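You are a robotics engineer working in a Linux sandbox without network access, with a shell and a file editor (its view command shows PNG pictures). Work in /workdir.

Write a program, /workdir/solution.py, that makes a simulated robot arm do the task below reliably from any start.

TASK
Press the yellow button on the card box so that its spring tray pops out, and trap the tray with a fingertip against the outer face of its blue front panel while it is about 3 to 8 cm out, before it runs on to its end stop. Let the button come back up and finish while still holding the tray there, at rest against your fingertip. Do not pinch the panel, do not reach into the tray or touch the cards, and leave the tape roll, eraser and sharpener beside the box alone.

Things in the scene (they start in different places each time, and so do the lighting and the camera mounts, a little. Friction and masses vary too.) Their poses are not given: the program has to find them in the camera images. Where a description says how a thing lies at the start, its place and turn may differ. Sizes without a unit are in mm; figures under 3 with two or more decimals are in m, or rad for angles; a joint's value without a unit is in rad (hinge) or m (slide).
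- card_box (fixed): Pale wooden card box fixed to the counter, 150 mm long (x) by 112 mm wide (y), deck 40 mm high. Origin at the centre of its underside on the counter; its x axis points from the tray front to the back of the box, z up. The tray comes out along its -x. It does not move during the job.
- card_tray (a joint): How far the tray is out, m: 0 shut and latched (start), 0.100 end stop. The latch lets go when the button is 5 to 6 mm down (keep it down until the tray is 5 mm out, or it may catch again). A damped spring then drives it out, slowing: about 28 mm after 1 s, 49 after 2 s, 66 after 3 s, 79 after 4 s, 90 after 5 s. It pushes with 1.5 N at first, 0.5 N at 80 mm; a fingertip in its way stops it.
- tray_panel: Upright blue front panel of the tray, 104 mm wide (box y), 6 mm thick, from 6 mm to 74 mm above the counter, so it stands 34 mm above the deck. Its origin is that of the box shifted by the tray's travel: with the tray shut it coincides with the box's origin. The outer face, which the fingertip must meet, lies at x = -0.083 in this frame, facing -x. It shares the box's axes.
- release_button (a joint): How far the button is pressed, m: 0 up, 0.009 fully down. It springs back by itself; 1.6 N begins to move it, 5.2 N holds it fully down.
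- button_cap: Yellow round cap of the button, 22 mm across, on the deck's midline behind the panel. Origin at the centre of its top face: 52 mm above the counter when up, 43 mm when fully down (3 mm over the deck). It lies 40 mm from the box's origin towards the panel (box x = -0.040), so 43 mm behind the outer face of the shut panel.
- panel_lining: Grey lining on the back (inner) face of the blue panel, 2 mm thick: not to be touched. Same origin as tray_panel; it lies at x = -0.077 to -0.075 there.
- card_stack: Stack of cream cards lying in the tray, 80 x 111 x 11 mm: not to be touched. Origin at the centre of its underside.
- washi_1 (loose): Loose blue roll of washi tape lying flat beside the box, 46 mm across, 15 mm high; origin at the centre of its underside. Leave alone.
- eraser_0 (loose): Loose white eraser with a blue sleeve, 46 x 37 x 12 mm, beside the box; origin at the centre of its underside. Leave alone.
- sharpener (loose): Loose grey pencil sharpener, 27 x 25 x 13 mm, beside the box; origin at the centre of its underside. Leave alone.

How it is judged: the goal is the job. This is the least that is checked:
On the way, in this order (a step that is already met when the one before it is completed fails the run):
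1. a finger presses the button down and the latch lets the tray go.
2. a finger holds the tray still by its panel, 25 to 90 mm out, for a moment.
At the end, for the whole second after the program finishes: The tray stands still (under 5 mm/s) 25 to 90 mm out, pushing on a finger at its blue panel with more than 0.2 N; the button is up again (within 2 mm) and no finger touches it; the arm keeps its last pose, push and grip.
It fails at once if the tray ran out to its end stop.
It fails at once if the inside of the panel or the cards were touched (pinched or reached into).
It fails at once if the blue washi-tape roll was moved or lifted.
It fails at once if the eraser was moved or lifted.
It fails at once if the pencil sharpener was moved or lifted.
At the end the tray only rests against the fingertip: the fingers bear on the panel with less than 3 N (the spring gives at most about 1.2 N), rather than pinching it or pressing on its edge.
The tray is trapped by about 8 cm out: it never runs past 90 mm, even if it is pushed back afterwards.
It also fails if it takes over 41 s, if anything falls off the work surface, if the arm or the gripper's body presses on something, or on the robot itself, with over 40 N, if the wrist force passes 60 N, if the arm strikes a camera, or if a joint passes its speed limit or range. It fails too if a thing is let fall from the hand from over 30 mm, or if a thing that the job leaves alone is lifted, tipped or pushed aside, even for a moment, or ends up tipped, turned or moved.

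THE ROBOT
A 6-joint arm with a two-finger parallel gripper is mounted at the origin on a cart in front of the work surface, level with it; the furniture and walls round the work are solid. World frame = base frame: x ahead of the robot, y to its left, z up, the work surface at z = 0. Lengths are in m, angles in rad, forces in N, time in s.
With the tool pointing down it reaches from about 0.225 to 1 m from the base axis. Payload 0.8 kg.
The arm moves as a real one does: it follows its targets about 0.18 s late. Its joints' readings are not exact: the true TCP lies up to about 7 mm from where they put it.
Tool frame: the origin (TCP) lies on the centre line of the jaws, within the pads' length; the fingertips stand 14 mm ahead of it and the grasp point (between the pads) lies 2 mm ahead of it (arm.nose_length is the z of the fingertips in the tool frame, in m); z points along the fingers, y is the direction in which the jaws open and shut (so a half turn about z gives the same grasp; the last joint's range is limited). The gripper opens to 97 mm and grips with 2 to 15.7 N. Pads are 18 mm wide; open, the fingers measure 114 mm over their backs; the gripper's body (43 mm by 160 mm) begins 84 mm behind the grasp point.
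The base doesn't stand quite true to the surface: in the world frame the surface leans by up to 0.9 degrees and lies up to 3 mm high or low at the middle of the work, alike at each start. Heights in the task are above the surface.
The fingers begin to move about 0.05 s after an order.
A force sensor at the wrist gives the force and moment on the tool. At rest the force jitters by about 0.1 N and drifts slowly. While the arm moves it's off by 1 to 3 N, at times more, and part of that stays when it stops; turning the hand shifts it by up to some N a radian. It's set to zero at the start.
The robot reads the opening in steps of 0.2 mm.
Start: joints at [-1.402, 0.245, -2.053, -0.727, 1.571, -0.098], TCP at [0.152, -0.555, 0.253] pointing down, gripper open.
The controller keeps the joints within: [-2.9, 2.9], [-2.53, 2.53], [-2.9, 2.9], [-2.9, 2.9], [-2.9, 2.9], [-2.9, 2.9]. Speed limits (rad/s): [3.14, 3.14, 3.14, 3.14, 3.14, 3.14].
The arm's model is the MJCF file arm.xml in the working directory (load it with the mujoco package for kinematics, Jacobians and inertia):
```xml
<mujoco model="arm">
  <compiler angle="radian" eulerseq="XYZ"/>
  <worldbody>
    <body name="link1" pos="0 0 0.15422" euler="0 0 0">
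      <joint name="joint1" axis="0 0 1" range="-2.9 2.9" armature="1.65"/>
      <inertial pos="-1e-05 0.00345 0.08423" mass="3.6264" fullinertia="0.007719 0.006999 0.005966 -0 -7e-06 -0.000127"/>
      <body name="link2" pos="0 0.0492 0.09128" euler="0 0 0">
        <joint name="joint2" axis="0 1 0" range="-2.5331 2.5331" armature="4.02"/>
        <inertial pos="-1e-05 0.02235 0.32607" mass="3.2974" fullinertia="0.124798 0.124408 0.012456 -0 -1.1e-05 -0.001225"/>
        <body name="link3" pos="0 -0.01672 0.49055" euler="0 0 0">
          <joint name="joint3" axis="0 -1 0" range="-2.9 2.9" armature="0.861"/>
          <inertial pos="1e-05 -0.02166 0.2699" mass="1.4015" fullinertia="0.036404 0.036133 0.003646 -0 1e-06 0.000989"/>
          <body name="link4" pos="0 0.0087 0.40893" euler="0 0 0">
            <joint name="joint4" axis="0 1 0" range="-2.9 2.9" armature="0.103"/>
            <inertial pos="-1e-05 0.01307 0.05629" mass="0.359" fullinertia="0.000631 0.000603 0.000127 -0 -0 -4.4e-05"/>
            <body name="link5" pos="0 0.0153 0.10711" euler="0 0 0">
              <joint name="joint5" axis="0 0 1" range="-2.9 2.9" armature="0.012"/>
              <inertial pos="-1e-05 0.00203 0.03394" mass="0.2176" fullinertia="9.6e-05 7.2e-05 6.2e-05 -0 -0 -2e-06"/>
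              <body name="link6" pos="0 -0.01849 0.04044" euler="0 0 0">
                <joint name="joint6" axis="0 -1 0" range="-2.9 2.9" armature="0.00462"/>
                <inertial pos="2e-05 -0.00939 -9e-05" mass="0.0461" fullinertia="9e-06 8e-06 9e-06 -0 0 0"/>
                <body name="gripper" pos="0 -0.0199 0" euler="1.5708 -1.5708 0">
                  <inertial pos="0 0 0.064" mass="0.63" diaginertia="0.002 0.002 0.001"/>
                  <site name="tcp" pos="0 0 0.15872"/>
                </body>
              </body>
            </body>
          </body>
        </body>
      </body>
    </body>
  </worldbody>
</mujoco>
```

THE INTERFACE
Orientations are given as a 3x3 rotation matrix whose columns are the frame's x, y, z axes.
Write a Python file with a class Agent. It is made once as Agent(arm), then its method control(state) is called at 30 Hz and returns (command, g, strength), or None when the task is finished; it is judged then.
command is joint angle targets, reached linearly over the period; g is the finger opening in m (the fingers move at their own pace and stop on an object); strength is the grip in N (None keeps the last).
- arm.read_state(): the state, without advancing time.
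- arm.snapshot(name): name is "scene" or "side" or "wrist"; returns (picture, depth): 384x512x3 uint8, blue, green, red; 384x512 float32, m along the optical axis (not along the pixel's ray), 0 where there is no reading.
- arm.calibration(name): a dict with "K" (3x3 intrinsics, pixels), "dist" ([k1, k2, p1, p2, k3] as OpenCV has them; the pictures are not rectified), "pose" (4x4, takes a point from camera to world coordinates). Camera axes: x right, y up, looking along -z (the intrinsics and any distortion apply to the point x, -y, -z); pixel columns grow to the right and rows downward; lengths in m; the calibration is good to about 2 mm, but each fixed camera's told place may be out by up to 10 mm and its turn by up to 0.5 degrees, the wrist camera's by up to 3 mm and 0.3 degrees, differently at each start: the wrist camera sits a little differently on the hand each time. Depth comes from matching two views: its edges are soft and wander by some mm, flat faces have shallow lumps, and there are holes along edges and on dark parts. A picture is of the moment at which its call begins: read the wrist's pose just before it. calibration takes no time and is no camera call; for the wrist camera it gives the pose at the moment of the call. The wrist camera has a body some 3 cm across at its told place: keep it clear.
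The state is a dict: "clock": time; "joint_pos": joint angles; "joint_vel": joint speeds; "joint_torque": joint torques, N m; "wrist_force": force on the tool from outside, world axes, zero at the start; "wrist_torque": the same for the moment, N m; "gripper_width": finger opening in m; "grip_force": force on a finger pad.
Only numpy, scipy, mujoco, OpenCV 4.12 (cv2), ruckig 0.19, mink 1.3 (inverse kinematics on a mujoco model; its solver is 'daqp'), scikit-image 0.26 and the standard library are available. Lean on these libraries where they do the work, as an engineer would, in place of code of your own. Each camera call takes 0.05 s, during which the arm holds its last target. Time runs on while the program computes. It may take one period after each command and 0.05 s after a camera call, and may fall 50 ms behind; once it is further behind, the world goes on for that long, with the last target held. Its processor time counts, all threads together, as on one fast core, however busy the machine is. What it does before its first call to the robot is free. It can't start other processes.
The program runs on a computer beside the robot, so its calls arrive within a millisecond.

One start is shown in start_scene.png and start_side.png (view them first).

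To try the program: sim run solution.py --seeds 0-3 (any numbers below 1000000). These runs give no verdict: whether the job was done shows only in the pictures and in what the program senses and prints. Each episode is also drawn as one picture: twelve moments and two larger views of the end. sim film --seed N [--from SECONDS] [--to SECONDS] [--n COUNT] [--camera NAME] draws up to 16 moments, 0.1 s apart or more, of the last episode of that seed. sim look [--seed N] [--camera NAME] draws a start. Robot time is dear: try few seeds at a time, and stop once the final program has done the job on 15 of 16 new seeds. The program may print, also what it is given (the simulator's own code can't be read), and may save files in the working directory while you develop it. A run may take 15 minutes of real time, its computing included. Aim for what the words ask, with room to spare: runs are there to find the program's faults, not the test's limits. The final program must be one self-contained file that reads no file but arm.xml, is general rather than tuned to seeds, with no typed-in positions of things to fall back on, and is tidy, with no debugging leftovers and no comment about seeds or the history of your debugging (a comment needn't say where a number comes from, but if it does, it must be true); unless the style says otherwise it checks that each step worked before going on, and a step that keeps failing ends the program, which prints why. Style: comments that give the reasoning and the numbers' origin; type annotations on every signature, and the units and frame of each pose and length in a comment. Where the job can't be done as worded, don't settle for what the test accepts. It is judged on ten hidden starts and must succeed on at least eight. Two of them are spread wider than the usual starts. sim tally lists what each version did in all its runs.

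View /workdir/start_scene.png

View /workdir/start_side.png

```bash
cd /workdir; ls -la; cat arm.xml; sim --help; sim run --help; nproc; python3 --version
```

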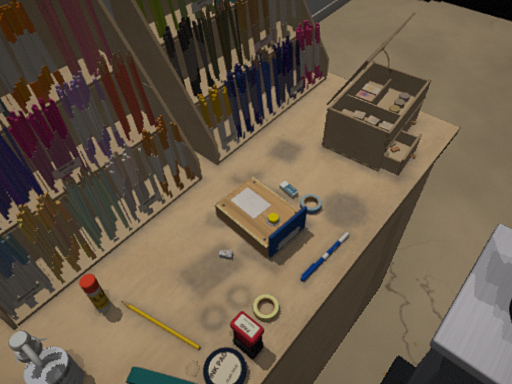

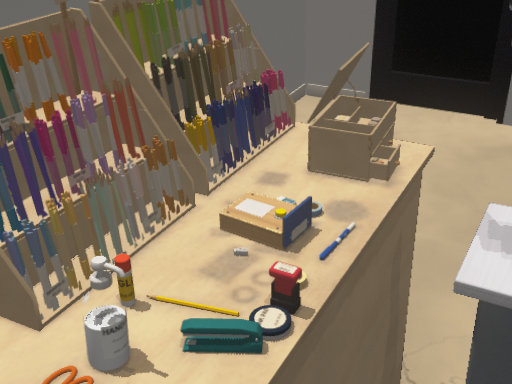

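```text
total 596
drwxr-xr-x  3 agent agent   4096 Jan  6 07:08 .
drwxr-xr-x 23 root  root    4096 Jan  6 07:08 ..
-rw-r--r--  1 agent agent   2066 Jan  1  1970 arm.xml
drwxr-xr-x  2 agent agent   4096 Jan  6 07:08 pics
-rw-r--r--  1 agent agent 323343 Jan  1  1970 start_scene.png
-rw-r--r--  1 agent agent 270095 Jan  1  1970 start_side.png
<mujoco model="arm">
  <compiler angle="radian" eulerseq="XYZ"/>
  <worldbody>
    <body name="link1" pos="0 0 0.15422" euler="0 0 0">
      <joint name="joint1" axis="0 0 1" range="-2.9 2.9" armature="1.65"/>
      <inertial pos="-1e-05 0.00345 0.08423" mass="3.6264" fullinertia="0.007719 0.006999 0.005966 -0 -7e-06 -0.000127"/>
      <body name="link2" pos="0 0.0492 0.09128" euler="0 0 0">
        <joint name="joint2" axis="0 1 0" range="-2.5331 2.5331" armature="4.02"/>
        <inertial pos="-1e-05 0.02235 0.32607" mass="3.2974" fullinertia="0.124798 0.124408 0.012456 -0 -1.1e-05 -0.001225"/>
        <body name="link3" pos="0 -0.01672 0.49055" euler="0 0 0">
          <joint name="joint3" axis="0 -1 0" range="-2.9 2.9" armature="0.861"/>
          <inertial pos="1e-05 -0.02166 0.2699" mass="1.4015" fullinertia="0.036404 0.036133 0.003646 -0 1e-06 0.000989"/>
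          <body name="link4" pos="0 0.0087 0.40893" euler="0 0 0">
            <joint name="joint4" axis="0 1 0" range="-2.9 2.9" armature="0.103"/>
            <inertial pos="-1e-05 0.01307 0.05629" mass="0.359" fullinertia="0.000631 0.000603 0.000127 -0 -0 -4.4e-05"/>
            <body name="link5" pos="0 0.0153 0.10711" euler="0 0 0">
              <joint name="joint5" axis="0 0 1" range="-2.9 2.9" armature="0.012"/>
              <inertial pos="-1e-05 0.00203 0.03394" mass="0.2176" fullinertia="9.6e-05 7.2e-05 6.2e-05 -0 -0 -2e-06"/>
              <body name="link6" pos="0 -0.01849 0.04044" euler="0 0 0">
                <joint name="joint6" axis="0 -1 0" range="-2.9 2.9" armature="0.00462"/>
                <inertial pos="2e-05 -0.00939 -9e-05" mass="0.0461" fullinertia="9e-06 8e-06 9e-06 -0 0 0"/>
                <body name="gripper" pos="0 -0.0199 0" euler="1.5708 -1.5708 0">
                  <inertial pos="0 0 0.064" mass="0.63" diaginertia="0.002 0.002 0.001"/>
                  <site name="tcp" pos="0 0 0.15872"/>
                </body>
              </body>
            </body>
          </body>
        </body>
      </body>
    </body>
  </worldbody>
</mujoco>usage: sim [-h] {run,look,film,tally} ...

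positional arguments:
  {run,look,film,tally}

options:
  -h, --help            show this help message and exit
usage: sim run [-h] [--seeds SEEDS] [--film] program

positional arguments:
  program

options:
  -h, --help     show this help message and exit
  --seeds SEEDS
  --film
4
Python 3.13.15
```

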